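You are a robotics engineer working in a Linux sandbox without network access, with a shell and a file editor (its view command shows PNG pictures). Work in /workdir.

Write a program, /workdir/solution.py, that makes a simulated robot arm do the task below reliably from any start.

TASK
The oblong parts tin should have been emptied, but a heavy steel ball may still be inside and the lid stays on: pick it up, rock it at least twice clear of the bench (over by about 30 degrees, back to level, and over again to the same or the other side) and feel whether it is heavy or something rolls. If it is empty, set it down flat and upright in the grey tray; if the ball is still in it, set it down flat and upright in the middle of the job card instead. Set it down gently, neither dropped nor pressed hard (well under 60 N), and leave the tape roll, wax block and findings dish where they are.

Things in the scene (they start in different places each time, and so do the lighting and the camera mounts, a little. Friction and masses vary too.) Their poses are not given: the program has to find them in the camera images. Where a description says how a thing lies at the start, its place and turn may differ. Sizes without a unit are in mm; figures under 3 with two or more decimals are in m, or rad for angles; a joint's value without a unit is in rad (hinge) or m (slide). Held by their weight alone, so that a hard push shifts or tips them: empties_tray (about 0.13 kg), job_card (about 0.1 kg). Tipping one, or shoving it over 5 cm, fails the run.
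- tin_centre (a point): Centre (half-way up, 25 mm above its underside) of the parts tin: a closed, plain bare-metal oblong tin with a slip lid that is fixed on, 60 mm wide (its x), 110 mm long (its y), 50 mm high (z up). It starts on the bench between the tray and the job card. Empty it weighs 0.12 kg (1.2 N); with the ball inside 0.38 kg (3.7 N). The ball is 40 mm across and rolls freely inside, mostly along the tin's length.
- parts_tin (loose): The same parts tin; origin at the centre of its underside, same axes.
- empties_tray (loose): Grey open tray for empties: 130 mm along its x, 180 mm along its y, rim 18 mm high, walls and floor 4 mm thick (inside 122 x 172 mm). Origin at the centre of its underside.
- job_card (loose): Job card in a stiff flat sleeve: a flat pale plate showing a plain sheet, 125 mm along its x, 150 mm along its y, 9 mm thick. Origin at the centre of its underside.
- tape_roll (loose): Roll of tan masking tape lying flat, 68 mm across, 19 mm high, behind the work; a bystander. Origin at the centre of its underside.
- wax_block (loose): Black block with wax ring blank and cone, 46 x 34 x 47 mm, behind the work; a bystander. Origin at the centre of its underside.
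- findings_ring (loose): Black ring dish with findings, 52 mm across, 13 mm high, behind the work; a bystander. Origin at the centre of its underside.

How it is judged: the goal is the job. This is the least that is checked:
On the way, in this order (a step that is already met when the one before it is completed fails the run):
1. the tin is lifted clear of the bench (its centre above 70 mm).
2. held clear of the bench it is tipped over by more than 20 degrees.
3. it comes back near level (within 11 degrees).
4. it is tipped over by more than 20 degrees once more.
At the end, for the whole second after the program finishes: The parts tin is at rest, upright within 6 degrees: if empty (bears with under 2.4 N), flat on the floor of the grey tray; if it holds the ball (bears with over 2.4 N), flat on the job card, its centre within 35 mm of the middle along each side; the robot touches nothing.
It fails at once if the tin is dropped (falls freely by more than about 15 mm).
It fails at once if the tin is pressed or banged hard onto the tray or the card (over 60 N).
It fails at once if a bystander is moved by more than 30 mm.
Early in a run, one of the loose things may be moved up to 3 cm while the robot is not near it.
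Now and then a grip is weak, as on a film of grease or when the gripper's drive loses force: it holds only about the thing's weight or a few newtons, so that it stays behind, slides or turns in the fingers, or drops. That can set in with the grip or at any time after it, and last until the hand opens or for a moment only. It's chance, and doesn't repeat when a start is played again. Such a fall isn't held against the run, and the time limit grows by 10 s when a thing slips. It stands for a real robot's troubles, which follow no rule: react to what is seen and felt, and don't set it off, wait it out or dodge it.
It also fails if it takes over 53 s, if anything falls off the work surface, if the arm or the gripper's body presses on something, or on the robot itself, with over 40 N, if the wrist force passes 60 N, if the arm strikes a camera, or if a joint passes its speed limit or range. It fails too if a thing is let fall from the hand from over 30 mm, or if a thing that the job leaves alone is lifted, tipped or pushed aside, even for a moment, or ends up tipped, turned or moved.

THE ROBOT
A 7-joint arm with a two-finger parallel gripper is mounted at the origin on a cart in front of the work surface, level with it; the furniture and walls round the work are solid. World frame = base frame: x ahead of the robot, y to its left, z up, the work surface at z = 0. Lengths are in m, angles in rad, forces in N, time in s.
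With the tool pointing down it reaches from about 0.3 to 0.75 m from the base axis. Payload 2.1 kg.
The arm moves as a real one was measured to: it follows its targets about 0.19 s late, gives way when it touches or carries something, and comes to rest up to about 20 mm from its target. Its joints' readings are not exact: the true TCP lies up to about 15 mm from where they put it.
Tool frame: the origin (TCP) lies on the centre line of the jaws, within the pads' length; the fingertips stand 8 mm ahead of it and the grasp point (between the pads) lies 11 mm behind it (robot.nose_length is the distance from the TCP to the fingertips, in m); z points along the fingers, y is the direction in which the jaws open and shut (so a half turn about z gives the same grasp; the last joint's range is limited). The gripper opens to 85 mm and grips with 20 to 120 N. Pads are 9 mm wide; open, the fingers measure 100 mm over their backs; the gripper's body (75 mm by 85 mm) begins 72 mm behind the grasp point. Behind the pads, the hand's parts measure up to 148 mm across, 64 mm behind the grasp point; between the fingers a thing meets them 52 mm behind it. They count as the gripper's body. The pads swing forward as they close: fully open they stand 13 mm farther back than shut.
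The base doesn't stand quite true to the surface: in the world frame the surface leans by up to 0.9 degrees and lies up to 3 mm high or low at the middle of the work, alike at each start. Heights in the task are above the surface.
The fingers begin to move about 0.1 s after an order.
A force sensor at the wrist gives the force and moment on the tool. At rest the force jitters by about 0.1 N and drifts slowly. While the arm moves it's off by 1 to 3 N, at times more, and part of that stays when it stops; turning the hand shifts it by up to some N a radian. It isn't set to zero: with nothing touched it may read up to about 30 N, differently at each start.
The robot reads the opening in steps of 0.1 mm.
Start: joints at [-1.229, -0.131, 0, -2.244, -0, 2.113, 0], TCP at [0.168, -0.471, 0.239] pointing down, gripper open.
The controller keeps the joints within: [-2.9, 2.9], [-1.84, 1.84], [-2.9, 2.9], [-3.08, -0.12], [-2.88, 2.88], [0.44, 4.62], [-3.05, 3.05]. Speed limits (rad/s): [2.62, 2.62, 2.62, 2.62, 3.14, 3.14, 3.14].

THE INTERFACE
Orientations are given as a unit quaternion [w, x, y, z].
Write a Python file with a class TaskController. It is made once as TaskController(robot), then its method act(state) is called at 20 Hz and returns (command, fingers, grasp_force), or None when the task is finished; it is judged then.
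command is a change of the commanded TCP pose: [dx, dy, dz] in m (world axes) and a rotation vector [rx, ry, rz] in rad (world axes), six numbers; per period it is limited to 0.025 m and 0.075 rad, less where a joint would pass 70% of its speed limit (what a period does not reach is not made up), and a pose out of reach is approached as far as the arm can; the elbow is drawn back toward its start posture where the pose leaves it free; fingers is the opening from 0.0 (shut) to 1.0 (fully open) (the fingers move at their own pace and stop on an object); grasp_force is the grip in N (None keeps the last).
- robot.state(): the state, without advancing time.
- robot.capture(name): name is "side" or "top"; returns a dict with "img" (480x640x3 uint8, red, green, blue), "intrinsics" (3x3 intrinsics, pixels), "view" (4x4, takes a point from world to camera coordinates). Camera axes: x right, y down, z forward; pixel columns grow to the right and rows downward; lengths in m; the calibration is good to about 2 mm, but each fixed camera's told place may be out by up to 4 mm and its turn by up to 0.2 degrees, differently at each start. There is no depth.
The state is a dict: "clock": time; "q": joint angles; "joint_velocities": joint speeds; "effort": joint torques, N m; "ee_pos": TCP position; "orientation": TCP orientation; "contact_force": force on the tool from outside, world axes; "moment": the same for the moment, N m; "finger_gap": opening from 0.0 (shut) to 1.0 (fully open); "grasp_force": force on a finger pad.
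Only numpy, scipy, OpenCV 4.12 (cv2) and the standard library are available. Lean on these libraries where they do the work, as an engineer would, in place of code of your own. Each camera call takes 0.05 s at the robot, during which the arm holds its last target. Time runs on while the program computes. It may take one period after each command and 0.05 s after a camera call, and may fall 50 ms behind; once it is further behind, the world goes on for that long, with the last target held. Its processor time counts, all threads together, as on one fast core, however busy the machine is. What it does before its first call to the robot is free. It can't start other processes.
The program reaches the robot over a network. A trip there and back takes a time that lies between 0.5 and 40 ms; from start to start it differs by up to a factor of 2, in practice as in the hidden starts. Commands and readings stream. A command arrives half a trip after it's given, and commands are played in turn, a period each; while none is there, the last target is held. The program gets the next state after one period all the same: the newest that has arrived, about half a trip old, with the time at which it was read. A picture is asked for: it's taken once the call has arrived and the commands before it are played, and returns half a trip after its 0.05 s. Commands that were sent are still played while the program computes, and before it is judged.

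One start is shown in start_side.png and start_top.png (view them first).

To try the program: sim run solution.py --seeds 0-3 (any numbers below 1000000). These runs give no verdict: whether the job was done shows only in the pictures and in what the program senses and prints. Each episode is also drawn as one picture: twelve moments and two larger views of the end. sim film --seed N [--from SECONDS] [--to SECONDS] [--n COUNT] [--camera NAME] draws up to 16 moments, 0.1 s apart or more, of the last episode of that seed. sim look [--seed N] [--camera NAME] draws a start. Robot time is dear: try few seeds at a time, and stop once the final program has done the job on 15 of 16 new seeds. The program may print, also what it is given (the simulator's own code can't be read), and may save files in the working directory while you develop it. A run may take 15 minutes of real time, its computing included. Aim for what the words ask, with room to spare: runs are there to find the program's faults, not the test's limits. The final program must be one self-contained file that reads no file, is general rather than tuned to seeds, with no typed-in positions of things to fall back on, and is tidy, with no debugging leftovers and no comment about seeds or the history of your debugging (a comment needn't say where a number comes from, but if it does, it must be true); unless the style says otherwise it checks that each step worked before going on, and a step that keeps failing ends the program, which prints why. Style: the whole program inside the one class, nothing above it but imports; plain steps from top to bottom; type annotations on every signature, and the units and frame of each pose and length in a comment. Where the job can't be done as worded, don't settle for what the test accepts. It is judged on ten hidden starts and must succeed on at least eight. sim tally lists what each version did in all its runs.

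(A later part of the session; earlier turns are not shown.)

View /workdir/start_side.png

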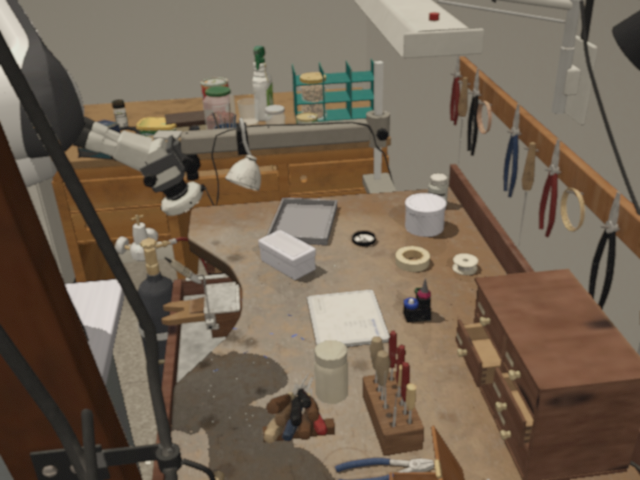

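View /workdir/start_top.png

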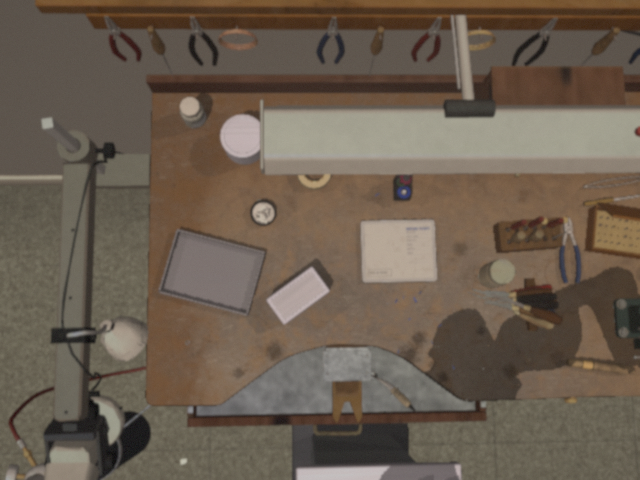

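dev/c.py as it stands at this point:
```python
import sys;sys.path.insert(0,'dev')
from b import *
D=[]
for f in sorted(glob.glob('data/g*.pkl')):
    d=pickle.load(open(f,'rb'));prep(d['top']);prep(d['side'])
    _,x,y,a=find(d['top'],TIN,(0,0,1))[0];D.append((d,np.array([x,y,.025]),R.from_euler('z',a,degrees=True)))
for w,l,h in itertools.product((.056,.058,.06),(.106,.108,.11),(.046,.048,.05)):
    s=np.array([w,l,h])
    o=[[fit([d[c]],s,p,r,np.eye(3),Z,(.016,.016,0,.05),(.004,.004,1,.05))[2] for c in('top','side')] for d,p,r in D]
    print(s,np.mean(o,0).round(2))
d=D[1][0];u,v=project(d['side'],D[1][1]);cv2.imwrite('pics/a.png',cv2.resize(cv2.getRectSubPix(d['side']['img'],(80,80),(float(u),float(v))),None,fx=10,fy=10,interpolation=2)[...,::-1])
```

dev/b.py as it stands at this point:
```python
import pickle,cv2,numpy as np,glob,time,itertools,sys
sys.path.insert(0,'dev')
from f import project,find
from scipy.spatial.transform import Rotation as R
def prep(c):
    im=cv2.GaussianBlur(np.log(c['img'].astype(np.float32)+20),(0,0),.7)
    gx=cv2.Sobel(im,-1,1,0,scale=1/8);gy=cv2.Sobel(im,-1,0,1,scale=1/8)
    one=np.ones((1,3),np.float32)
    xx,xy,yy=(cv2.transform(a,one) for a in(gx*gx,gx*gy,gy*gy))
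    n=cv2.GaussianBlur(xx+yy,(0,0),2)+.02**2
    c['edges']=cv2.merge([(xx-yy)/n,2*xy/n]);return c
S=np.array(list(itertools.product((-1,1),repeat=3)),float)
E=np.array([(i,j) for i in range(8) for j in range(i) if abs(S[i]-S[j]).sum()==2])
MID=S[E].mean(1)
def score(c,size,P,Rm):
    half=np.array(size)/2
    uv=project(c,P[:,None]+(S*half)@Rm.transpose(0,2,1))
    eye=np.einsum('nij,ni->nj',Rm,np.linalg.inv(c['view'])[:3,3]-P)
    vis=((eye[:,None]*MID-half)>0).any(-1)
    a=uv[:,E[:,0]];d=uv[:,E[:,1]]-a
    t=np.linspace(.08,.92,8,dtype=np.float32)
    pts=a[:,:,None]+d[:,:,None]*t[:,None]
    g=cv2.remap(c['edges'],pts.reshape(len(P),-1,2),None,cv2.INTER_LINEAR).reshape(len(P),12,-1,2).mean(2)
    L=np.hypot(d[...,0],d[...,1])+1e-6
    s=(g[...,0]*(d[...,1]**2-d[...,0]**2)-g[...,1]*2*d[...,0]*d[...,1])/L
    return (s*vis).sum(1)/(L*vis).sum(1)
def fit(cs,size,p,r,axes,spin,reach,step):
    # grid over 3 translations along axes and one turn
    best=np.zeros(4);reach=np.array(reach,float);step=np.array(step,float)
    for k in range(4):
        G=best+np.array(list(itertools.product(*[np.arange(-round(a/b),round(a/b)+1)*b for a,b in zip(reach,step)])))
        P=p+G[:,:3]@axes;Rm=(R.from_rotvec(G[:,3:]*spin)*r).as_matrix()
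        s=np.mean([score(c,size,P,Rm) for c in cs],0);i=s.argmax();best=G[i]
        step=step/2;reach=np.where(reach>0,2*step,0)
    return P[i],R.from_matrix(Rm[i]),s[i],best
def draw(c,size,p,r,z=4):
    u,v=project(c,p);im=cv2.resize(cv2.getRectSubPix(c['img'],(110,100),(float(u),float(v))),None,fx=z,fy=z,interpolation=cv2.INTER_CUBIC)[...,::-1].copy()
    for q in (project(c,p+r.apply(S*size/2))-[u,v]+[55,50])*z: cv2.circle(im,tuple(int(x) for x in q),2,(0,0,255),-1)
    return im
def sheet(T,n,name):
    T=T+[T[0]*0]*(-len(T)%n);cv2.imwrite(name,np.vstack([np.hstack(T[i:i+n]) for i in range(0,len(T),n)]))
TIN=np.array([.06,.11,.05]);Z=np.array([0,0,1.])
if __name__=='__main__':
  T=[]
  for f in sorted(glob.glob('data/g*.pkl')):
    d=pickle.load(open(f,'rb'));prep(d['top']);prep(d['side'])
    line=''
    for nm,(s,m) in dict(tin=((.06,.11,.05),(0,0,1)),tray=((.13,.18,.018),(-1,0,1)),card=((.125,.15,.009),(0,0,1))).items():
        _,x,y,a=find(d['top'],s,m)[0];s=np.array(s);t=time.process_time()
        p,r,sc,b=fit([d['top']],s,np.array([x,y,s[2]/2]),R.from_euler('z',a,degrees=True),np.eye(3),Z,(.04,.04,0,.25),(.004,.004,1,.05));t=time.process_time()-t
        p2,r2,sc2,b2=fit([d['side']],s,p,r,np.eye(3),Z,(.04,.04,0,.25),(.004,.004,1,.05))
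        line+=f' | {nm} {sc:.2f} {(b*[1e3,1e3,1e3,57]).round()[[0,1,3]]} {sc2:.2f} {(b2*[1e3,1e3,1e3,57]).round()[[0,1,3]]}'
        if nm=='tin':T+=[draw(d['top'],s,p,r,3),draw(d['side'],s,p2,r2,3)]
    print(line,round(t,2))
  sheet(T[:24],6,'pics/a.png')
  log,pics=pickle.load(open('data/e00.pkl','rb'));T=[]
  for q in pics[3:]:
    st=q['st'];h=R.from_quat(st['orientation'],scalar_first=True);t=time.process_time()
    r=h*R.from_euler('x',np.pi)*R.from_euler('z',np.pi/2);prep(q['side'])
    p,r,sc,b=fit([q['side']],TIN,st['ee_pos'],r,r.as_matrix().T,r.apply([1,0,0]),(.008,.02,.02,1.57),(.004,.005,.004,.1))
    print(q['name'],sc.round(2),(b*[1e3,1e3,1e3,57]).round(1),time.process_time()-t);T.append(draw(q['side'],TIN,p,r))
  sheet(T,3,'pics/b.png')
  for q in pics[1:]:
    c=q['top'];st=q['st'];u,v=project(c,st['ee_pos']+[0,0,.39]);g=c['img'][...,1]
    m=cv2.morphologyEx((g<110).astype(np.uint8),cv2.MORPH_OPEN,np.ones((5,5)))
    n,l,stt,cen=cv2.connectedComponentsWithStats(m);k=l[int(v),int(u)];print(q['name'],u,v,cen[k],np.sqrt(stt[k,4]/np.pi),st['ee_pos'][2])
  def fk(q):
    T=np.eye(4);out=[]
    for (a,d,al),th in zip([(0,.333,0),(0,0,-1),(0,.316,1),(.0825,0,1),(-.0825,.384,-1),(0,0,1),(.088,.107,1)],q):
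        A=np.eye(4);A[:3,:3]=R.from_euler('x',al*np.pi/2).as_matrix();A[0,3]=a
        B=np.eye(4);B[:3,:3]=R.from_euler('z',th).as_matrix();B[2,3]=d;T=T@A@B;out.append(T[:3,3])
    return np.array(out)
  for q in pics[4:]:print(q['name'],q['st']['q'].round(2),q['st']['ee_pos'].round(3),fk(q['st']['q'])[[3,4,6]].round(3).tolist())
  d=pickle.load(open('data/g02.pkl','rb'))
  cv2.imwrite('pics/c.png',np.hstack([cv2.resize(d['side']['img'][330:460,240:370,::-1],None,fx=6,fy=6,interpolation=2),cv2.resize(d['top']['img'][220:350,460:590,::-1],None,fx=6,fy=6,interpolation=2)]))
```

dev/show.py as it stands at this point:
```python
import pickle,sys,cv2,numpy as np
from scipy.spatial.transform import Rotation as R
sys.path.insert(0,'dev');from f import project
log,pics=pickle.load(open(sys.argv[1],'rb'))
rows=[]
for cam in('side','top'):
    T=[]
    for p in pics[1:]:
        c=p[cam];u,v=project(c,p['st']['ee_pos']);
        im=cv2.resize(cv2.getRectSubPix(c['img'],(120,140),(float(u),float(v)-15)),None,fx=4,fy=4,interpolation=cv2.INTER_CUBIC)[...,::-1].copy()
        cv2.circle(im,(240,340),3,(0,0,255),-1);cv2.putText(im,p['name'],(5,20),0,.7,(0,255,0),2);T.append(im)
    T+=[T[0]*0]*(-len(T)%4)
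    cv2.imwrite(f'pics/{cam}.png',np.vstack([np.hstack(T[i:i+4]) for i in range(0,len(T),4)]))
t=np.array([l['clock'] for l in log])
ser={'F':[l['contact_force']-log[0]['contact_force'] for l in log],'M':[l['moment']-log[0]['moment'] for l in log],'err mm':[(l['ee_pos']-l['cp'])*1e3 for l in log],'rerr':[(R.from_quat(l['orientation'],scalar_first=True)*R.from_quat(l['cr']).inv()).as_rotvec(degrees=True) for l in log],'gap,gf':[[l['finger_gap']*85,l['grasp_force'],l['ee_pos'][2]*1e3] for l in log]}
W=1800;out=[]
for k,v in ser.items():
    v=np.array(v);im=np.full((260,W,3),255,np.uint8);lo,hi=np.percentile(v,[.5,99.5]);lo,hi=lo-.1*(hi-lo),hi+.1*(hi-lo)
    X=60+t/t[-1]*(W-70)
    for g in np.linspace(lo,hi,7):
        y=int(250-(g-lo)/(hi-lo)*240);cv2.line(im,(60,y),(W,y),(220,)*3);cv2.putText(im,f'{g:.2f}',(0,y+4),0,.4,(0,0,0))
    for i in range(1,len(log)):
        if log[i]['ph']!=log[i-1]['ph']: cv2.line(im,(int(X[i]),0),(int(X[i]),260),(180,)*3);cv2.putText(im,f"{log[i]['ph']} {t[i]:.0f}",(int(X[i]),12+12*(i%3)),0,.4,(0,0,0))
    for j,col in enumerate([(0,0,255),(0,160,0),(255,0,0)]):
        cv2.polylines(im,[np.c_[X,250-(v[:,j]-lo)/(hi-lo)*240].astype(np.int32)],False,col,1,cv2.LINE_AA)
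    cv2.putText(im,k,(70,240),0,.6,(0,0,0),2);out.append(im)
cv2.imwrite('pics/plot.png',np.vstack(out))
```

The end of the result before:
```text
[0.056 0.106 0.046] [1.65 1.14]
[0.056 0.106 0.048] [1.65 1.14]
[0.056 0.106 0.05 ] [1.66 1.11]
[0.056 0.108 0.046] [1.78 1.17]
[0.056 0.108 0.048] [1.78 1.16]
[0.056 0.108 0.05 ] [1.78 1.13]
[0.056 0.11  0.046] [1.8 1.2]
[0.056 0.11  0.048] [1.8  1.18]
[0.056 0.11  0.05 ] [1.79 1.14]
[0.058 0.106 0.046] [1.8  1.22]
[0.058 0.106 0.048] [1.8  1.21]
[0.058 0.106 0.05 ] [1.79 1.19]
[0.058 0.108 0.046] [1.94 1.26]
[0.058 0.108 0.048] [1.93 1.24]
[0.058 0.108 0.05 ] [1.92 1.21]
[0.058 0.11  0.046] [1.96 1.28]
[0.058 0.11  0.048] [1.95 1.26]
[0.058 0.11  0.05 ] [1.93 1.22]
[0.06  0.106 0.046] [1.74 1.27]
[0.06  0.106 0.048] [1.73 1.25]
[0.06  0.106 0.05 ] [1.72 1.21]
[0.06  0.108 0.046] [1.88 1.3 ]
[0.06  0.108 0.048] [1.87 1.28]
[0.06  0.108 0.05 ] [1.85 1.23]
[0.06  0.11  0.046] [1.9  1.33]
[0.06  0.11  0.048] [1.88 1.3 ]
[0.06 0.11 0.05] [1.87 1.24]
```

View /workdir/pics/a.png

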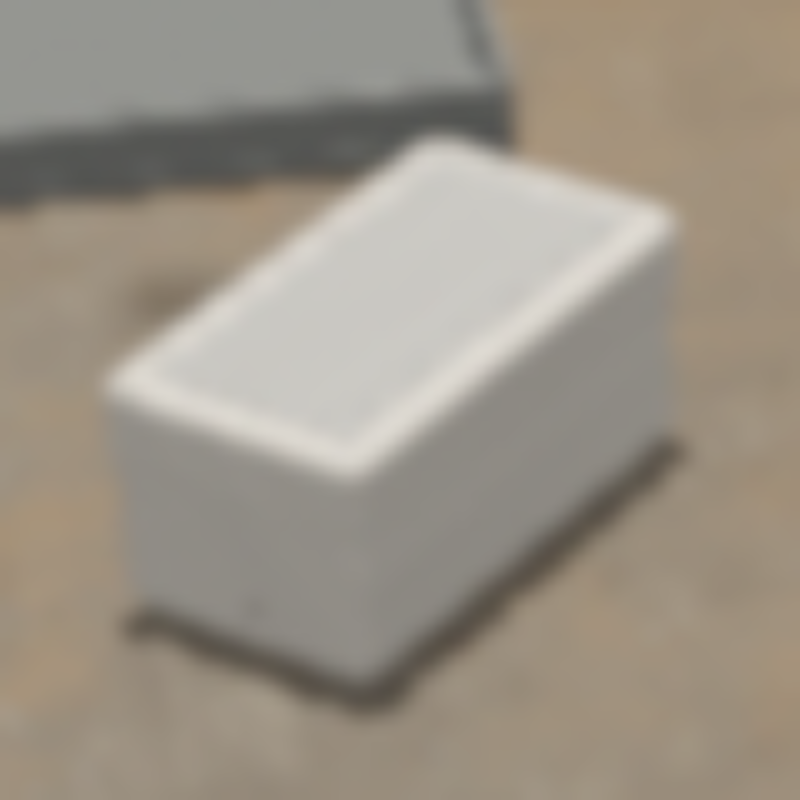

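```bash
cd /workdir; sed -i 's/uv=project(c,P\[:,None\]+(S\*half)@/uv=project(c,P[:,None]+(S*half-(S[:,2:]<0)*S*[INS[0],INS[0],0])@/; s/^MID=/INS=[0.];MID=/' dev/b.py
sed -i 's/^for w,l,h in .*/for w,l,h,INS[0] in itertools.product((.06,),(.11,),(.044,.046,.048,.05),(0,.0015,.003,.0045)):/; s/print(s,/print(s,INS,/' dev/c.py; python dev/c.py
```

```text
[0.06  0.11  0.044] [0] [1.92 1.31]
[0.06  0.11  0.044] [0.0015] [2.08 1.33]
[0.06  0.11  0.044] [0.003] [2.06 1.31]
[0.06  0.11  0.044] [0.0045] [1.88 1.24]
[0.06  0.11  0.046] [0] [1.9  1.33]
[0.06  0.11  0.046] [0.0015] [2.07 1.36]
[0.06  0.11  0.046] [0.003] [2.06 1.37]
[0.06  0.11  0.046] [0.0045] [1.9  1.32]
[0.06  0.11  0.048] [0] [1.88 1.3 ]
[0.06  0.11  0.048] [0.0015] [2.05 1.36]
[0.06  0.11  0.048] [0.003] [2.06 1.39]
[0.06  0.11  0.048] [0.0045] [1.91 1.37]
[0.06 0.11 0.05] [0] [1.87 1.24]
[0.06 0.11 0.05] [0.0015] [2.04 1.31]
[0.06 0.11 0.05] [0.003] [2.06 1.37]
[0.06 0.11 0.05] [0.0045] [1.92 1.38]
```

```bash
cd /workdir; cat > solution.py <<'E'
import itertools
from typing import Any, Generator, Iterator, NamedTuple, Optional

import cv2
import numpy as np
from scipy.spatial.transform import Rotation


class TaskController:
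    """Pick up the parts tin, rock it, and put it in the tray (empty) or on the card (ball).

    Units are m, rad, N and s. Poses are in the world frame unless a comment says otherwise.
    The tin's pitch is its turn about its own x axis, along which the jaws close.
    The steps are generators: each yields one command per control period.
    """

    class Pose(NamedTuple):
        pos: np.ndarray  # m, world; the centre of a box, or the TCP
        rot: Rotation  # own axes to world axes

    class Setback(Exception):
        """A step did not work; the tin is let go and the job is taken up again."""

    PERIOD = 0.05  # s
    ATTEMPTS = 5
    UP = np.array([0.0, 0.0, 1.0])  # world

    # Boxes: size in m along their own x, y, z.
    SIZE = {"tin": np.array([0.060, 0.110, 0.050]),
            "tray": np.array([0.130, 0.180, 0.018]),
            "card": np.array([0.125, 0.150, 0.009])}
    FLOOR = {"tray": 0.004, "card": 0.009}  # m above the bench, where the tin stands
    LEEWAY = {"tray": 0.031, "card": 0.025}  # m, tin centre from the middle, along each side
    # Weights on log red, green, blue that make each box stand out from the brown bench.
    TINT = {"tin": (0, 0, 1), "tray": (-1, 0, 1), "card": (0, 0, 1)}
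    CONTRAST = {"tin": 0.14, "tray": 0.045, "card": 0.10}  # least outline contrast to believe
    # The tin's outline, m in its own frame; its base shows 3 mm inside the lid.
    SIGNS = np.array(list(itertools.product((-1.0, 1.0), repeat=3)))
    CORNERS = SIGNS * (SIZE["tin"] / 2 - (SIGNS[:, 2:] < 0) * [0.003, 0.003, 0.0])
    EDGES = np.argwhere(np.triu(SIGNS @ SIGNS.T == 1))

    STANDBY = np.array([0.33, 0.08, 0.20])  # m, world: TCP place that leaves both views free
    CAP_BEHIND, CAP_RADIUS = 0.365, 0.033  # m: dark cap of the wrist, on the tool's z axis
    GRIP_BELOW = 0.003  # m, TCP under the tin's centre
    ROCK_HEIGHT = 0.095  # m, tin centre above the bench
    CARRY_HEIGHT = 0.075  # m, tin centre above the bench
    ROCK_ANGLE = np.radians(31)
    MAX_LEAN = np.radians(45)  # hand from the vertical
    FIRM, LIGHT = 80.0, 20.0  # N, grip

    def __init__(self, robot: Any) -> None:
        self.robot = robot
        self.state: dict = {}
        self.fingers, self.grip = 1.0, self.FIRM
        self.aim: Optional[TaskController.Pose] = None  # where the TCP is meant to be
        self.hand_error = np.zeros(3)  # m, world: TCP as seen from above less TCP as read
        self.side_error = np.zeros(3)  # m, world: a point seen from the side less from above
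        self.seen: dict[str, TaskController.Pose] = {}  # last known poses of the boxes
        self.held: Optional[TaskController.Pose] = None  # the tin in the tool frame
        self.tare = 0.0  # N, world z: wrist force with the hand empty
        self.goal: Optional[str] = None  # "tray" or "card", once the tin has been rocked
        self.steps = self.job()

    def act(self, state: dict) -> Optional[tuple[np.ndarray, float, float]]:
        self.state = state
        command = next(self.steps, None)
        return None if command is None else (command, self.fingers, self.grip)

    # ------------------------------------------------------------------ the job

    def job(self) -> Iterator[np.ndarray]:
        self.aim = self.hand()
        for attempt in range(self.ATTEMPTS + 1):
            try:
                yield from self.survey()
                if self.goal and self.stands_on(self.goal):
                    print(f"Done: the tin stands on the {self.goal}.")
                    return
                if attempt == self.ATTEMPTS:
                    break
                yield from self.line_up()
                yield from self.grasp()
                weight = yield from self.lift()
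                if self.goal is None:
                    roll = yield from self.rock()
                    self.goal = self.decide(weight, roll)
                yield from self.carry()
                yield from self.set_down()
            except self.Setback as setback:
                print(f"Setback at {self.state['clock']:.1f} s: {setback}.")
                yield from self.rescue()
            yield from self.let_go()
        print(f"Stopped: the job is not done after {self.ATTEMPTS} attempts.")

    def survey(self) -> Iterator[np.ndarray]:
        """Move out of the cameras' way and find the tray, the card and the tin."""
        azimuth = np.arctan2(self.STANDBY[1], self.STANDBY[0])
        yield from self.move(self.STANDBY, Rotation.from_euler("xz", [np.pi, azimuth]), 0.4)
        yield from self.wait(0.2)
        top, side = self.picture("top"), self.picture("side")
        for name in ("tray", "card"):
            if not self.find_box(top, name) and name not in self.seen:
                raise self.Setback(f"the {name} is not to be seen")
        if "tin" in self.seen:
            self.find_tin_again(top, side)
            return
        if not self.find_box(top, "tin"):
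            raise self.Setback("the tin is not to be seen")
        self.seen["tin"], _ = self.fit_on_bench([top], self.seen["tin"], 0.012, 0.1)
        from_side, _ = self.fit_on_bench([side], self.seen["tin"], 0.024, 0.0)
        self.side_error = from_side.pos - self.seen["tin"].pos

    def line_up(self) -> Iterator[np.ndarray]:
        """Hover over the tin, measure the hand's true place, and see that the tin is still there."""
        yield from self.move(*self.grip_pose(0.065), 0.3)
        yield from self.wait(0.3)
        self.find_hand(self.picture("top"))
        tin, match = self.fit_on_bench([self.picture("side")], self.seen["tin"], 0.04, 0.25)
        if match > 0.6 and np.linalg.norm(tin.pos - self.seen["tin"].pos) > 0.008:
            self.seen["tin"] = tin
        self.aim = self.hand()
        yield from self.move(*self.grip_pose(0.055), 0.15)
        yield from self.settle()

    def grasp(self) -> Iterator[np.ndarray]:
        """Come down round the tin, zero the force reading, and close the jaws."""
        pos, rot = self.grip_pose(0.0)
        free = self.state["contact_force"][2]
        for command in itertools.chain(self.move(pos, rot, 0.07), self.wait(0.3)):
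            if self.state["contact_force"][2] - free > 7.0:
                raise self.Setback("a finger met something on the way down")
            yield command
        self.tare = (yield from self.feel())[2]
        self.fingers, self.grip = 0.0, self.FIRM
        yield from self.wait(0.7)
        if not 0.050 < self.gap() < 0.065:
            raise self.Setback(f"the jaws closed to {self.gap() * 1000:.0f} mm, not on the tin")
        tin, _ = self.fit_on_bench([self.picture("side")], self.seen["tin"], 0.012, 0.0)
        self.take_hold(tin)
        if abs(self.pitch(tin.rot)) > self.MAX_LEAN:
            raise self.Setback("the tin stands on its end")

    def lift(self) -> Generator[np.ndarray, None, float]:
        """Raise the tin a little, see that it came along, and return its weight in N."""
        tin = self.tin()
        yield from self.move_tin(tin.pos + 0.035 * self.UP, self.level(tin.rot), 0.08)
        yield from self.wait(0.4)
        weight = self.tare - (yield from self.feel())[2]
        self.check_hold()
        return weight

    def rock(self) -> Generator[np.ndarray, None, float]:
        """Tip the tin to both sides; return the moment, N m, of what has rolled to an end."""
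        tin = self.tin()
        pos, level = np.r_[tin.pos[:2], self.ROCK_HEIGHT], self.level(tin.rot)
        yield from self.move_tin(pos, level, 0.12)
        yield from self.wait(0.2)
        if self.tin().pos[2] < 0.075:
            raise self.Setback("the tin did not get clear of the bench")
        terms, moments = [], []
        # The level stops keep a slight slope, so that a ball stays at the end it rolled to.
        for side, angle in itertools.product((1, -1), (self.ROCK_ANGLE, np.radians(4))):
            yield from self.move_tin(pos, level * Rotation.from_euler("x", side * angle), 0.1, 0.7)
            yield from self.wait(0.3)
            moments.append((yield from self.feel())[3:] @ level.apply([1, 0, 0]))
            pitch = self.pitch(self.tin().rot)
            terms.append([1.0, np.sin(pitch), side * np.cos(pitch)])
            if abs(pitch - side * angle) > np.radians(5):
                raise self.Setback("the hand did not reach the rocking angle")
            self.check_hold()
            if angle == self.ROCK_ANGLE:
                self.review_uncovered()
        return float(-np.linalg.lstsq(terms, moments, rcond=None)[0][2])

    def decide(self, weight: float, roll: float) -> str:
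        """Weigh up both cues (N, N m); each reads 0 for an empty tin and 1 with the ball."""
        heavy, rolling = (weight - 1.2) / 2.5, roll / 0.085
        goal = "card" if heavy + rolling > 1.0 else "tray"
        print(f"Weight {weight:.2f} N, rolling moment {roll:.3f} N m: the tin goes to the {goal}.")
        return goal

    def carry(self) -> Iterator[np.ndarray]:
        """Bring the tin over the middle of its goal, long side along long side."""
        tin, goal = self.tin(), self.seen[self.goal]
        if tin.pos[2] < self.CARRY_HEIGHT - 0.005:
            yield from self.move_tin(np.r_[tin.pos[:2], self.CARRY_HEIGHT], tin.rot, 0.12)
        turn = self.half_turn(self.yaw(goal.rot) - self.yaw(tin.rot))
        rot = Rotation.from_euler("z", self.yaw(tin.rot) + turn)
        yield from self.move_tin(np.r_[goal.pos[:2], self.CARRY_HEIGHT], rot, 0.25, 0.8)
        yield from self.settle()
        self.check_hold()

    def set_down(self) -> Iterator[np.ndarray]:
        """Lower the tin until it bears, and check that it does so at the height of its goal."""
        yield from self.touch_down(self.FLOOR[self.goal])
        if self.tin().pos[2] - self.SIZE["tin"][2] / 2 > self.FLOOR[self.goal] + 0.010:
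            self.check_hold()
            raise self.Setback("the tin came to rest too high")

    def let_go(self) -> Iterator[np.ndarray]:
        """Open the jaws, only part way while a rim may be near, and draw back."""
        if self.held is not None:
            self.seen["tin"], self.held = self.tin(), None
        self.fingers = 0.9
        yield from self.wait(0.5)
        pos, rot = self.aim
        if pos[2] < 0.09:
            yield from self.move(np.r_[pos[:2], 0.10], rot, 0.2)
        self.fingers = 1.0

    def rescue(self) -> Iterator[np.ndarray]:
        """If the tin is still in the jaws, put it down and lay it flat."""
        try:
            if self.held is not None:
                yield from self.touch_down(self.floor_under(self.tin().pos))
                yield from self.lay_flat()
        except self.Setback as setback:
            print(f"Setback at {self.state['clock']:.1f} s: {setback}.")

    # ------------------------------------------------------------------ handling the tin

    def grip_pose(self, above: float) -> Pose:
        """TCP pose a height (m) above the grip; of the two grips, the easier for the last joint."""
        tin = self.seen["tin"]
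        azimuth = np.arctan2(tin.pos[1], tin.pos[0])
        yaw = azimuth + self.half_turn(self.yaw(tin.rot) + np.pi / 2 - azimuth)
        lean = np.clip(self.pitch(tin.rot), -self.MAX_LEAN, self.MAX_LEAN)
        rot = Rotation.from_rotvec(tin.rot.apply([lean, 0, 0])) * Rotation.from_euler("xz", [np.pi, yaw])
        height = max(tin.pos[2] - self.GRIP_BELOW, tin.pos[2] + self.half_height(tin.rot) - 0.035)
        return self.Pose(np.r_[tin.pos[:2], height + above], rot)

    def take_hold(self, tin: Pose) -> None:
        """Note how a tin at this pose sits in the hand."""
        hand = self.hand()
        self.held = self.Pose(hand.rot.inv().apply(tin.pos - hand.pos), hand.rot.inv() * tin.rot)

    def tin(self) -> Pose:
        """Pose of the held tin."""
        hand = self.hand()
        return self.Pose(hand.pos + hand.rot.apply(self.held.pos), hand.rot * self.held.rot)

    def move_tin(self, pos: np.ndarray, rot: Rotation, speed: float,
                 spin: float = 1.0) -> Iterator[np.ndarray]:
        hand_rot = rot * self.held.rot.inv()
        yield from self.move(pos - hand_rot.apply(self.held.pos), hand_rot, speed, spin)

    def check_hold(self) -> None:
        """See from the side that the tin has neither slid nor turned in the fingers."""
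        side, tin = self.picture("side"), self.tin()
        axes = np.array([side["view"][0, :3], side["view"][1, :3], tin.rot.apply([1, 0, 0])])
        _, stayed = self.fit_tin([side], tin, axes, (0.004, 0.008, 0.15))
        seen, moved = self.fit_tin([side], tin, axes, (0.02, 0.036, 1.8))
        if moved > 1.2 * stayed + 0.05:
            slide = np.linalg.norm(seen.pos - tin.pos) * 1000
            turn = np.degrees((seen.rot * tin.rot.inv()).magnitude())
            self.take_hold(seen)
            raise self.Setback(f"the tin slid {slide:.0f} mm and turned {turn:.0f} degrees in the grip")

    def touch_down(self, floor: float) -> Iterator[np.ndarray]:
        """Lower the tin until the wrist feels it bear on a floor (m above the bench)."""
        tin = self.tin()
        clearance = tin.pos[2] - self.half_height(tin.rot) - floor
        free = self.state["contact_force"][2]
        lowest = max(self.hand().pos[2] - clearance - 0.012, floor + 0.010)  # m, TCP height
        touched = 0
        while touched < 2 and self.hand().pos[2] > lowest and self.aim.pos[2] > lowest - 0.02:
            speed = 0.06 if self.aim.pos[2] > lowest + 0.025 else 0.025
            yield from self.step(-speed * self.PERIOD * self.UP)
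            touched = touched + 1 if self.state["contact_force"][2] - free > 5.0 else 0
        yield from self.step(0.005 * self.UP)
        yield from self.wait(0.2)

    def lay_flat(self) -> Iterator[np.ndarray]:
        """Hinge a tipped tin about the edge it stands on, pressing it lightly onto the floor."""
        tin = self.tin()
        pitch, axis = self.pitch(tin.rot), tin.rot.apply([1, 0, 0])
        if abs(pitch) < np.radians(8):
            return
        hinge = tin.pos + tin.rot.apply(self.SIZE["tin"] / 2 * [0, -np.sign(pitch), -1])
        arm = self.hand().pos - hinge  # m, world
        lean = float(np.arcsin(np.cross(-self.UP, self.hand().rot.apply(self.UP)) @ axis))
        hand_turn = np.clip(lean - pitch, -self.MAX_LEAN, self.MAX_LEAN) - lean
        self.grip = self.LIGHT
        count = int(abs(pitch) / 0.6 / self.PERIOD) + 1
        for i in range(count + 10):
            share = (i < count) / count
            swung = Rotation.from_rotvec(-pitch * share * axis).apply(arm)
            give = np.clip((self.state["contact_force"][2] - self.tare - 5.0) * 2e-4, -1e-3, 2e-3)
            yield from self.step(swung - arm + give * self.UP, hand_turn * share * axis)
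            arm = swung
        flat = self.level(tin.rot)
        centre = hinge + flat.apply(self.SIZE["tin"] / 2 * [0, np.sign(pitch), 1])
        self.take_hold(self.Pose(centre, flat))

    def floor_under(self, pos: np.ndarray) -> float:
        """Height (m) of what lies under a world point: tray floor, card or bench."""
        for name, floor in self.FLOOR.items():
            box = self.seen[name]
            if np.all(np.abs(box.rot.inv().apply(pos - box.pos)[:2]) < self.SIZE[name][:2] / 2):
                return floor
        return 0.0

    def stands_on(self, name: str) -> bool:
        tin, box = self.seen["tin"], self.seen[name]
        ends = tin.pos + tin.rot.apply(self.CORNERS) if name == "tray" else tin.pos
        room = self.SIZE[name][:2] / 2 - 0.002 if name == "tray" else self.LEEWAY[name]
        inside = np.all(np.abs(box.rot.inv().apply(ends - box.pos)[..., :2]) < room)
        return bool(inside and abs(self.pitch(tin.rot)) < np.radians(6))

    # ------------------------------------------------------------------ motion and touch

    def hand(self) -> Pose:
        return self.Pose(self.state["ee_pos"] + self.hand_error,
                         Rotation.from_quat(self.state["orientation"], scalar_first=True))

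    def gap(self) -> float:
        """Opening of the jaws in m."""
        return self.state["finger_gap"] * 0.085

    def step(self, shift: np.ndarray, turn: np.ndarray = np.zeros(3)) -> Iterator[np.ndarray]:
        """One period: shift (m) and turn (rotation vector) the aim, watching the grip."""
        self.aim = self.Pose(self.aim.pos + shift, Rotation.from_rotvec(turn) * self.aim.rot)
        yield np.r_[shift, turn]
        if self.held is not None and self.gap() < 0.045:
            self.seen["tin"], self.held = self.tin(), None
            raise self.Setback("the tin slipped out of the fingers")

    def wait(self, seconds: float) -> Iterator[np.ndarray]:
        for _ in range(round(seconds / self.PERIOD)):
            yield from self.step(np.zeros(3))

    def move(self, pos: np.ndarray, rot: Rotation, speed: float,
             spin: float = 1.2) -> Iterator[np.ndarray]:
        """Ease the TCP along a straight line, at no more than speed (m/s) and spin (rad/s)."""
        shift, turn = pos - self.aim.pos, (rot * self.aim.rot.inv()).as_rotvec()
        seconds = max(1.5 * np.linalg.norm(shift) / speed, 1.5 * np.linalg.norm(turn) / spin, 0.2)
        time = np.linspace(0, 1, int(seconds / self.PERIOD) + 2)
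        for share in np.diff(time * time * (3 - 2 * time)):
            yield from self.step(shift * share, turn * share)

    def settle(self) -> Iterator[np.ndarray]:
        """Take out the error with which the arm comes to rest."""
        goal = self.aim
        for _ in range(4):
            yield from self.wait(0.35)
            hand = self.hand()
            miss = np.linalg.norm(goal.pos - hand.pos)
            if miss < 0.003 and (goal.rot * hand.rot.inv()).magnitude() < 0.025:
                return
            self.aim = hand
            yield from self.move(*goal, 0.15)
        if miss > 0.008:
            raise self.Setback("the arm does not reach its target")

    def feel(self) -> Generator[np.ndarray, None, np.ndarray]:
        """Mean wrist force (N) and moment (N m) at rest, world axes."""
        readings = []
        for _ in range(6):
            yield from self.wait(self.PERIOD)
            readings.append(np.r_[self.state["contact_force"], self.state["moment"]])
        return np.mean(readings, axis=0)

    # ------------------------------------------------------------------ vision

    def picture(self, camera: str) -> dict:
        """Take a picture and add its log colours and a map of its edge directions."""
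        shot = dict(self.robot.capture(camera))
        if camera == "side":
            shot["view"] = shot["view"].copy()
            shot["view"][:3, 3] += shot["view"][:3, :3] @ self.side_error
        shot["log"] = cv2.GaussianBlur(cv2.log(shot["img"].astype(np.float32) + 20), (0, 0), 0.7)
        du = cv2.Sobel(shot["log"], -1, 1, 0, scale=1 / 8)
        dv = cv2.Sobel(shot["log"], -1, 0, 1, scale=1 / 8)
        uu, uv, vv = (cv2.transform(d, np.ones((1, 3))) for d in (du * du, du * dv, dv * dv))
        energy = cv2.GaussianBlur(uu + vv, (0, 0), 2) + 0.02 ** 2
        shot["edges"] = cv2.merge([(uu - vv) / energy, 2 * uv / energy])
        return shot

    @staticmethod
    def project(shot: dict, points: np.ndarray) -> np.ndarray:
        """World points (m) to pixels."""
        rays = (points @ shot["view"][:3, :3].T + shot["view"][:3, 3]) @ shot["intrinsics"].T
        return (rays[..., :2] / rays[..., 2:]).astype(np.float32)

    def plan_view(self, shot: dict, image: np.ndarray, centre: np.ndarray, reach: float,
                  cell: float) -> tuple[np.ndarray, np.ndarray]:
        """Resample an image on a level square round a world point; rows run along x (m)."""
        ticks = np.arange(-round(reach / cell), round(reach / cell) + 1) * cell
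        points = centre + np.stack(np.meshgrid(ticks, ticks, [0.0], indexing="ij"), -1)[:, :, 0]
        return cv2.remap(image, self.project(shot, points), None, cv2.INTER_LINEAR), points

    def find_box(self, top: dict, name: str) -> bool:
        """Search for a box's outline from above: near its last place, or wherever the arm reaches."""
        size, cell, last = self.SIZE[name], 0.003, self.seen.get(name)
        centre = np.r_[last.pos[:2] if last else (0.5, 0.0), size[2]]
        plan, points = self.plan_view(top, top["log"] @ np.float32(self.TINT[name]), centre,
                                      0.17 if last else 0.55, cell)
        if last:
            allowed = np.linalg.norm(points - centre, axis=-1) < 0.045
            yaws = self.yaw(last.rot) + np.radians(np.arange(-20, 21, 2))
        else:
            allowed = (points[..., 0] > 0.33) & (np.linalg.norm(points, axis=-1) < 0.75)
            yaws = np.radians(np.arange(-90, 90, 4))
        found, middle = [], (len(plan) - 1) / 2
        for yaw in yaws:
            warp = cv2.getRotationMatrix2D((middle, middle), -float(np.degrees(yaw)), 1)
            turned = cv2.warpAffine(plan, warp, plan.shape, borderMode=cv2.BORDER_REPLICATE)
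            score = cv2.warpAffine(np.float32(allowed), warp, plan.shape)
            for axis in (0, 1):
                length = int(0.45 * size[1 - axis] / cell) * 2 + 1
                slope = cv2.blur(cv2.Sobel(turned, -1, axis, 1 - axis, scale=1 / 8),
                                 (1, length) if axis else (length, 1))
                for side in (1, -1):
                    edge = cv2.GaussianBlur(cv2.dilate(np.maximum(side * slope, 0.002), None), (3, 3), 0)
                    score *= np.roll(edge, side * round(size[axis] / 2 / cell), axis)
            _, best, _, pixel = cv2.minMaxLoc(score)
            column, row = cv2.invertAffineTransform(warp) @ [*pixel, 1] - middle
            found.append((best ** 0.25, centre[0] + row * cell, centre[1] + column * cell, yaw))
        contrast, x, y, yaw = max(found)
        if contrast > self.CONTRAST[name]:
            self.seen[name] = self.Pose(np.array([x, y, size[2] / 2]), Rotation.from_euler("z", yaw))
        return contrast > self.CONTRAST[name]

    def review_uncovered(self) -> None:
        """Find the tray or the card afresh while the hand leans away from it."""
        top, hand = self.picture("top"), self.hand()
        for name in ("tray", "card"):
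            if (self.seen[name].pos - hand.pos)[:2] @ hand.rot.apply(self.UP)[:2] > 0:
                self.find_box(top, name)

    def find_hand(self, top: dict) -> None:
        """Correct the TCP reading by where the top camera sees the wrist's cap."""
        cell = 0.001
        expected = self.state["ee_pos"] - self.hand().rot.apply(self.UP) * self.CAP_BEHIND
        plan, points = self.plan_view(top, top["log"][..., 1].copy(), expected, 0.065, cell)
        half = round((self.CAP_RADIUS + 0.003) / cell)
        radius = np.hypot(*np.mgrid[-half:half + 1, -half:half + 1]) * cell
        match = cv2.matchTemplate(plan, np.float32(radius > self.CAP_RADIUS), cv2.TM_CCOEFF_NORMED,
                                  mask=np.float32(radius < half * cell))
        _, best, _, (column, row) = cv2.minMaxLoc(match)
        if best > 0.5:
            self.hand_error = points[row + half, column + half] - expected

    def outline_match(self, shot: dict, centres: np.ndarray, rots: np.ndarray) -> np.ndarray:
        """How well a picture's edges run along the tin's visible ones, for many poses at once."""
        pixels = self.project(shot, centres[:, None] + self.CORNERS @ rots.transpose(0, 2, 1))
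        eye = np.einsum("nij,ni->nj", rots, np.linalg.inv(shot["view"])[:3, 3] - centres)
        visible = (eye[:, None] * self.SIGNS[self.EDGES].mean(1) > self.SIZE["tin"] / 2).any(-1)
        start = pixels[:, self.EDGES[:, 0]]
        run = pixels[:, self.EDGES[:, 1]] - start
        samples = sum(cv2.remap(shot["edges"], start + run * np.float32(share), None, cv2.INTER_LINEAR)
                      for share in np.linspace(0.08, 0.92, 8)) / 8
        du, dv = run[..., 0], run[..., 1]
        length = np.hypot(du, dv) + 1e-6
        along = (samples[..., 0] * (dv * dv - du * du) - samples[..., 1] * 2 * du * dv) / length
        return (along * visible).sum(1) / (length * visible).sum(1)

    def fit_tin(self, shots: list[dict], guess: Pose, axes: np.ndarray,
                reach: tuple[float, float, float]) -> tuple[Pose, float]:
        """Best tin pose and its match on ever finer grids round a guess.

        It is shifted (m) along the first two world axes and turned (rad) about the third,
        each by up to its reach.
        """
        best, limit, spacing = np.zeros(3), np.array(reach), np.array([0.004, 0.004, 0.08])
        counts = np.round(limit / spacing)
        for _ in range(4):
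            ticks = np.meshgrid(*(np.arange(-n, n + 1) for n in counts))
            grid = np.clip(best + np.stack(ticks, -1).reshape(-1, 3) * spacing, -limit, limit)
            centres = guess.pos + grid[:, :2] @ axes[:2]
            rots = Rotation.from_rotvec(grid[:, 2:] * axes[2]).as_matrix() @ guess.rot.as_matrix()
            match = np.mean([self.outline_match(shot, centres, rots) for shot in shots], axis=0)
            i = match.argmax()
            best, spacing, counts = grid[i], spacing / 2, np.minimum(counts, 2)
        return self.Pose(centres[i], Rotation.from_matrix(rots[i])), float(match[i])

    def fit_on_bench(self, shots: list[dict], guess: Pose, shift: float, turn: float) -> tuple[Pose, float]:
        """Fit the resting tin within a level shift (m) and a yaw (rad) of a guess."""
        return self.fit_tin(shots, guess, np.eye(3), (shift, shift, turn))

    def find_tin_again(self, top: dict, side: dict) -> None:
        """Find the tin near where it left the hand: flat, propped on a rim, or on its end."""
        last = self.seen["tin"]
        end = np.pi / 2 * (1 if self.pitch(last.rot) > 0 else -1)
        fits = []
        for pitch in (0.0, end):
            rot = self.level(last.rot) * Rotation.from_euler("x", pitch)
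            guess = self.Pose(np.r_[last.pos[:2], self.floor_under(last.pos) + self.half_height(rot)], rot)
            fits.append(self.fit_on_bench([top, side], guess, 0.07, 0.5))
        tin, match = max(fits, key=lambda fit: fit[1])
        axes = np.array([self.UP, self.level(tin.rot).apply([0, 1, 0]), tin.rot.apply([1, 0, 0])])
        propped, propped_match = self.fit_tin([top, side], tin, axes, (0.016, 0.008, 0.35))
        if propped_match > 1.2 * match:
            tin, match = propped, propped_match
        if match < 0.7:
            raise self.Setback("the tin is not to be seen in a pose it can be picked from")
        self.seen["tin"] = tin

    # ------------------------------------------------------------------ geometry of a box

    @staticmethod
    def yaw(rot: Rotation) -> float:
        """Heading of the box's x axis."""
        x_axis = rot.apply([1, 0, 0])
        return float(np.arctan2(x_axis[1], x_axis[0]))

    @staticmethod
    def pitch(rot: Rotation) -> float:
        """Turn about the box's x axis from upright; positive with its +y end high."""
        return float(np.arctan2(*rot.as_matrix()[2, 1:]))

    @staticmethod
    def half_turn(angle: float) -> float:
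        """The same line direction within a quarter turn of zero."""
        return (angle + np.pi / 2) % np.pi - np.pi / 2

    def level(self, rot: Rotation) -> Rotation:
        return Rotation.from_euler("z", self.yaw(rot))

    def half_height(self, rot: Rotation) -> float:
        """Distance (m) from the tin's centre down to its lowest point."""
        return float(np.abs(rot.as_matrix()[2]) @ self.SIZE["tin"] / 2)
E
cat > dev/tail.py <<'E'

import pickle, glob, sys
Base=TaskController
class TaskController(Base):
    def __init__(s,robot):
        super().__init__(robot); s.log=[]; s.pics=[]; s.fits=[]
    def phase(s):
        g=s.steps.gi_yieldfrom
        return g.gi_code.co_name if g else ''
    def act(s,st):
        c=super().act(st)
        s.log.append(dict(st,cp=s.aim.pos-s.hand_error,cr=s.aim.rot.as_quat(),ph=s.phase()))
        if c is None or (st['clock']>51 and len(s.log)%20==0):
            if not hasattr(s,'fn'): s.fn=f"/workdir/data/r{len(glob.glob('/workdir/data/r*.pkl')):03d}.pkl"
            pickle.dump((s.log,s.pics,s.fits),open(s.fn,'wb'))
            if c is None:
                print(s.fn)
                if s.goal:
                    b=s.seen[s.goal];t=s.seen['tin'];print('final off',(b.rot.inv().apply(t.pos-b.pos)*1e3).round(),round(np.degrees(s.half_turn(s.yaw(t.rot)-s.yaw(b.rot)))))
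        return c
    def picture(s,cam):
        p=super().picture(cam);p['i']=len(s.pics)
        s.pics.append(dict(cam=cam,img=p['img'],view=p['view'],intrinsics=p['intrinsics'],st=s.state,who=sys._getframe(1).f_code.co_name));return p
    def fit_tin(s,shots,guess,axes,reach):
        t,m=super().fit_tin(shots,guess,axes,reach)
        f=sys._getframe(1);f=f.f_back if f.f_code.co_name=='fit_on_bench' else f
        s.fits.append(dict(i=[p['i'] for p in shots],who=f.f_code.co_name,g=(guess.pos,guess.rot.as_quat()),t=(t.pos,t.rot.as_quat()),m=m,reach=reach,clock=s.state['clock']))
        return t,m
    def find_hand(s,top):
        super().find_hand(top);print('hand_error',(s.hand_error*1e3).round(),'side',(s.side_error*1e3).round())
    def find_box(s,top,name):
        old=s.seen.get(name);ok=super().find_box(top,name)
        if not ok: print('not found',name,round(s.state['clock'],1))
        elif old and np.linalg.norm(old.pos-s.seen[name].pos)>.006: print('moved',name,((s.seen[name].pos-old.pos)*1e3).round(),round(s.state['clock'],1))
        return ok
E
cat > dev/run.sh <<'E'
cd /workdir; cat solution.py dev/tail.py $2 > dev/logged.py; sim run dev/logged.py --seeds $1
E
cat > dev/view.py <<'E'
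import pickle,sys,cv2,numpy as np
from scipy.spatial.transform import Rotation as R
sys.path.insert(0,'.');from solution import TaskController as C
log,pics,fits=pickle.load(open(f'data/r{int(sys.argv[1]):03d}.pkl','rb'))
T=[]
for f in fits:
    dr=(R.from_quat(f['t'][1])*R.from_quat(f['g'][1]).inv()).as_rotvec(degrees=True)
    print(f"{f['clock']:.1f} {f['who']:14s} m={f['m']:.2f}",((f['t'][0]-f['g'][0])*1e3).round(),dr.round())
    if f['who']=='check_hold' and f['reach'][2]<1: continue
    for i in f['i']:
        c=pics[i];u,v=C.project(c,f['t'][0]);z=3
        im=cv2.resize(cv2.getRectSubPix(c['img'],(100,100),(float(u),float(v))),None,fx=z,fy=z,interpolation=2)[...,::-1].copy()
        for k,col in(('g',(255,0,0)),('t',(0,0,255))):
            for q in (C.project(c,f[k][0]+R.from_quat(f[k][1]).apply(C.CORNERS))-[u,v]+50)*z: cv2.circle(im,tuple(int(x) for x in q),2,col,-1)
        cv2.putText(im,f"{f['clock']:.1f} {f['who']} {f['m']:.2f}",(3,15),0,.5,(0,255,0),1);T.append(im)
T+=[T[0]*0]*(-len(T)%6);cv2.imwrite('pics/fits.png',np.vstack([np.hstack(T[i:i+6]) for i in range(0,len(T),6)]))
src=open('dev/show.py').read();exec(src[src.index("t=np.array([l['clock']"):])
E
bash dev/run.sh 0-3
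```

```text
seed 0: ran (27.99 s, 0.47 s of it while the program computed)
  peaks (forces smoothed over 0.04 s; joint_speed as a share of its limit): {'wrist_N': 10.84, 'joint_speed': 0.67}
  printed:
    hand_error [2. 1. 0.] side [-3. -3.  0.]
    moved tray [ 9. 15.  0.] 12.0
    Weight 3.82 N, rolling moment -0.083 N m: the tin goes to the tray.
    Done: the tin stands on the tray.
    /workdir/data/r002.pkl
    final off [-1.  4. 20.] 0
seed 1: ran (28.58 s, 0.52 s of it while the program computed)
  peaks (forces smoothed over 0.04 s; joint_speed as a share of its limit): {'wrist_N': 11.62, 'joint_speed': 0.57}
  printed:
    hand_error [-3.  5.  0.] side [  4. -15.   0.]
    moved tray [ -7. -21.   0.] 16.2
    Weight 1.18 N, rolling moment 0.014 N m: the tin goes to the tray.
    Done: the tin stands on the tray.
    /workdir/data/r001.pkl
    final off [-5.  3. 20.] 0
seed 2: ran (28.1 s, 0.49 s of it while the program computed)
  peaks (forces smoothed over 0.04 s; joint_speed as a share of its limit): {'wrist_N': 13.12, 'joint_speed': 0.66}
  printed:
    hand_error [3. 0. 0.] side [-2.  2.  0.]
    moved card [ 9. 27.  0.] 11.8
    Weight 1.40 N, rolling moment 0.001 N m: the tin goes to the tray.
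    Done: the tin stands on the tray.
    /workdir/data/r003.pkl
    final off [ 1. 15. 20.] 0
seed 3: ran (28.47 s, 0.53 s of it while the program computed)
  peaks (forces smoothed over 0.04 s; joint_speed as a share of its limit): {'wrist_N': 11.56, 'joint_speed': 0.34}
  printed:
    hand_error [ 0. -1.  0.] side [ 2. -9.  0.]
    moved tray [-18.   1.   0.] 12.2
    Weight 3.56 N, rolling moment -0.059 N m: the tin goes to the tray.
    Done: the tin stands on the tray.
    /workdir/data/r000.pkl
    final off [-4. -3. 20.] 1
seed 0 drawn, picture: /workdir/pics/film_19_0.png
seed 1 drawn, picture: /workdir/pics/film_19_1.png
seed 2 drawn, picture: /workdir/pics/film_19_2.png
seed 3 drawn, picture: /workdir/pics/film_19_3.png
4 run
```

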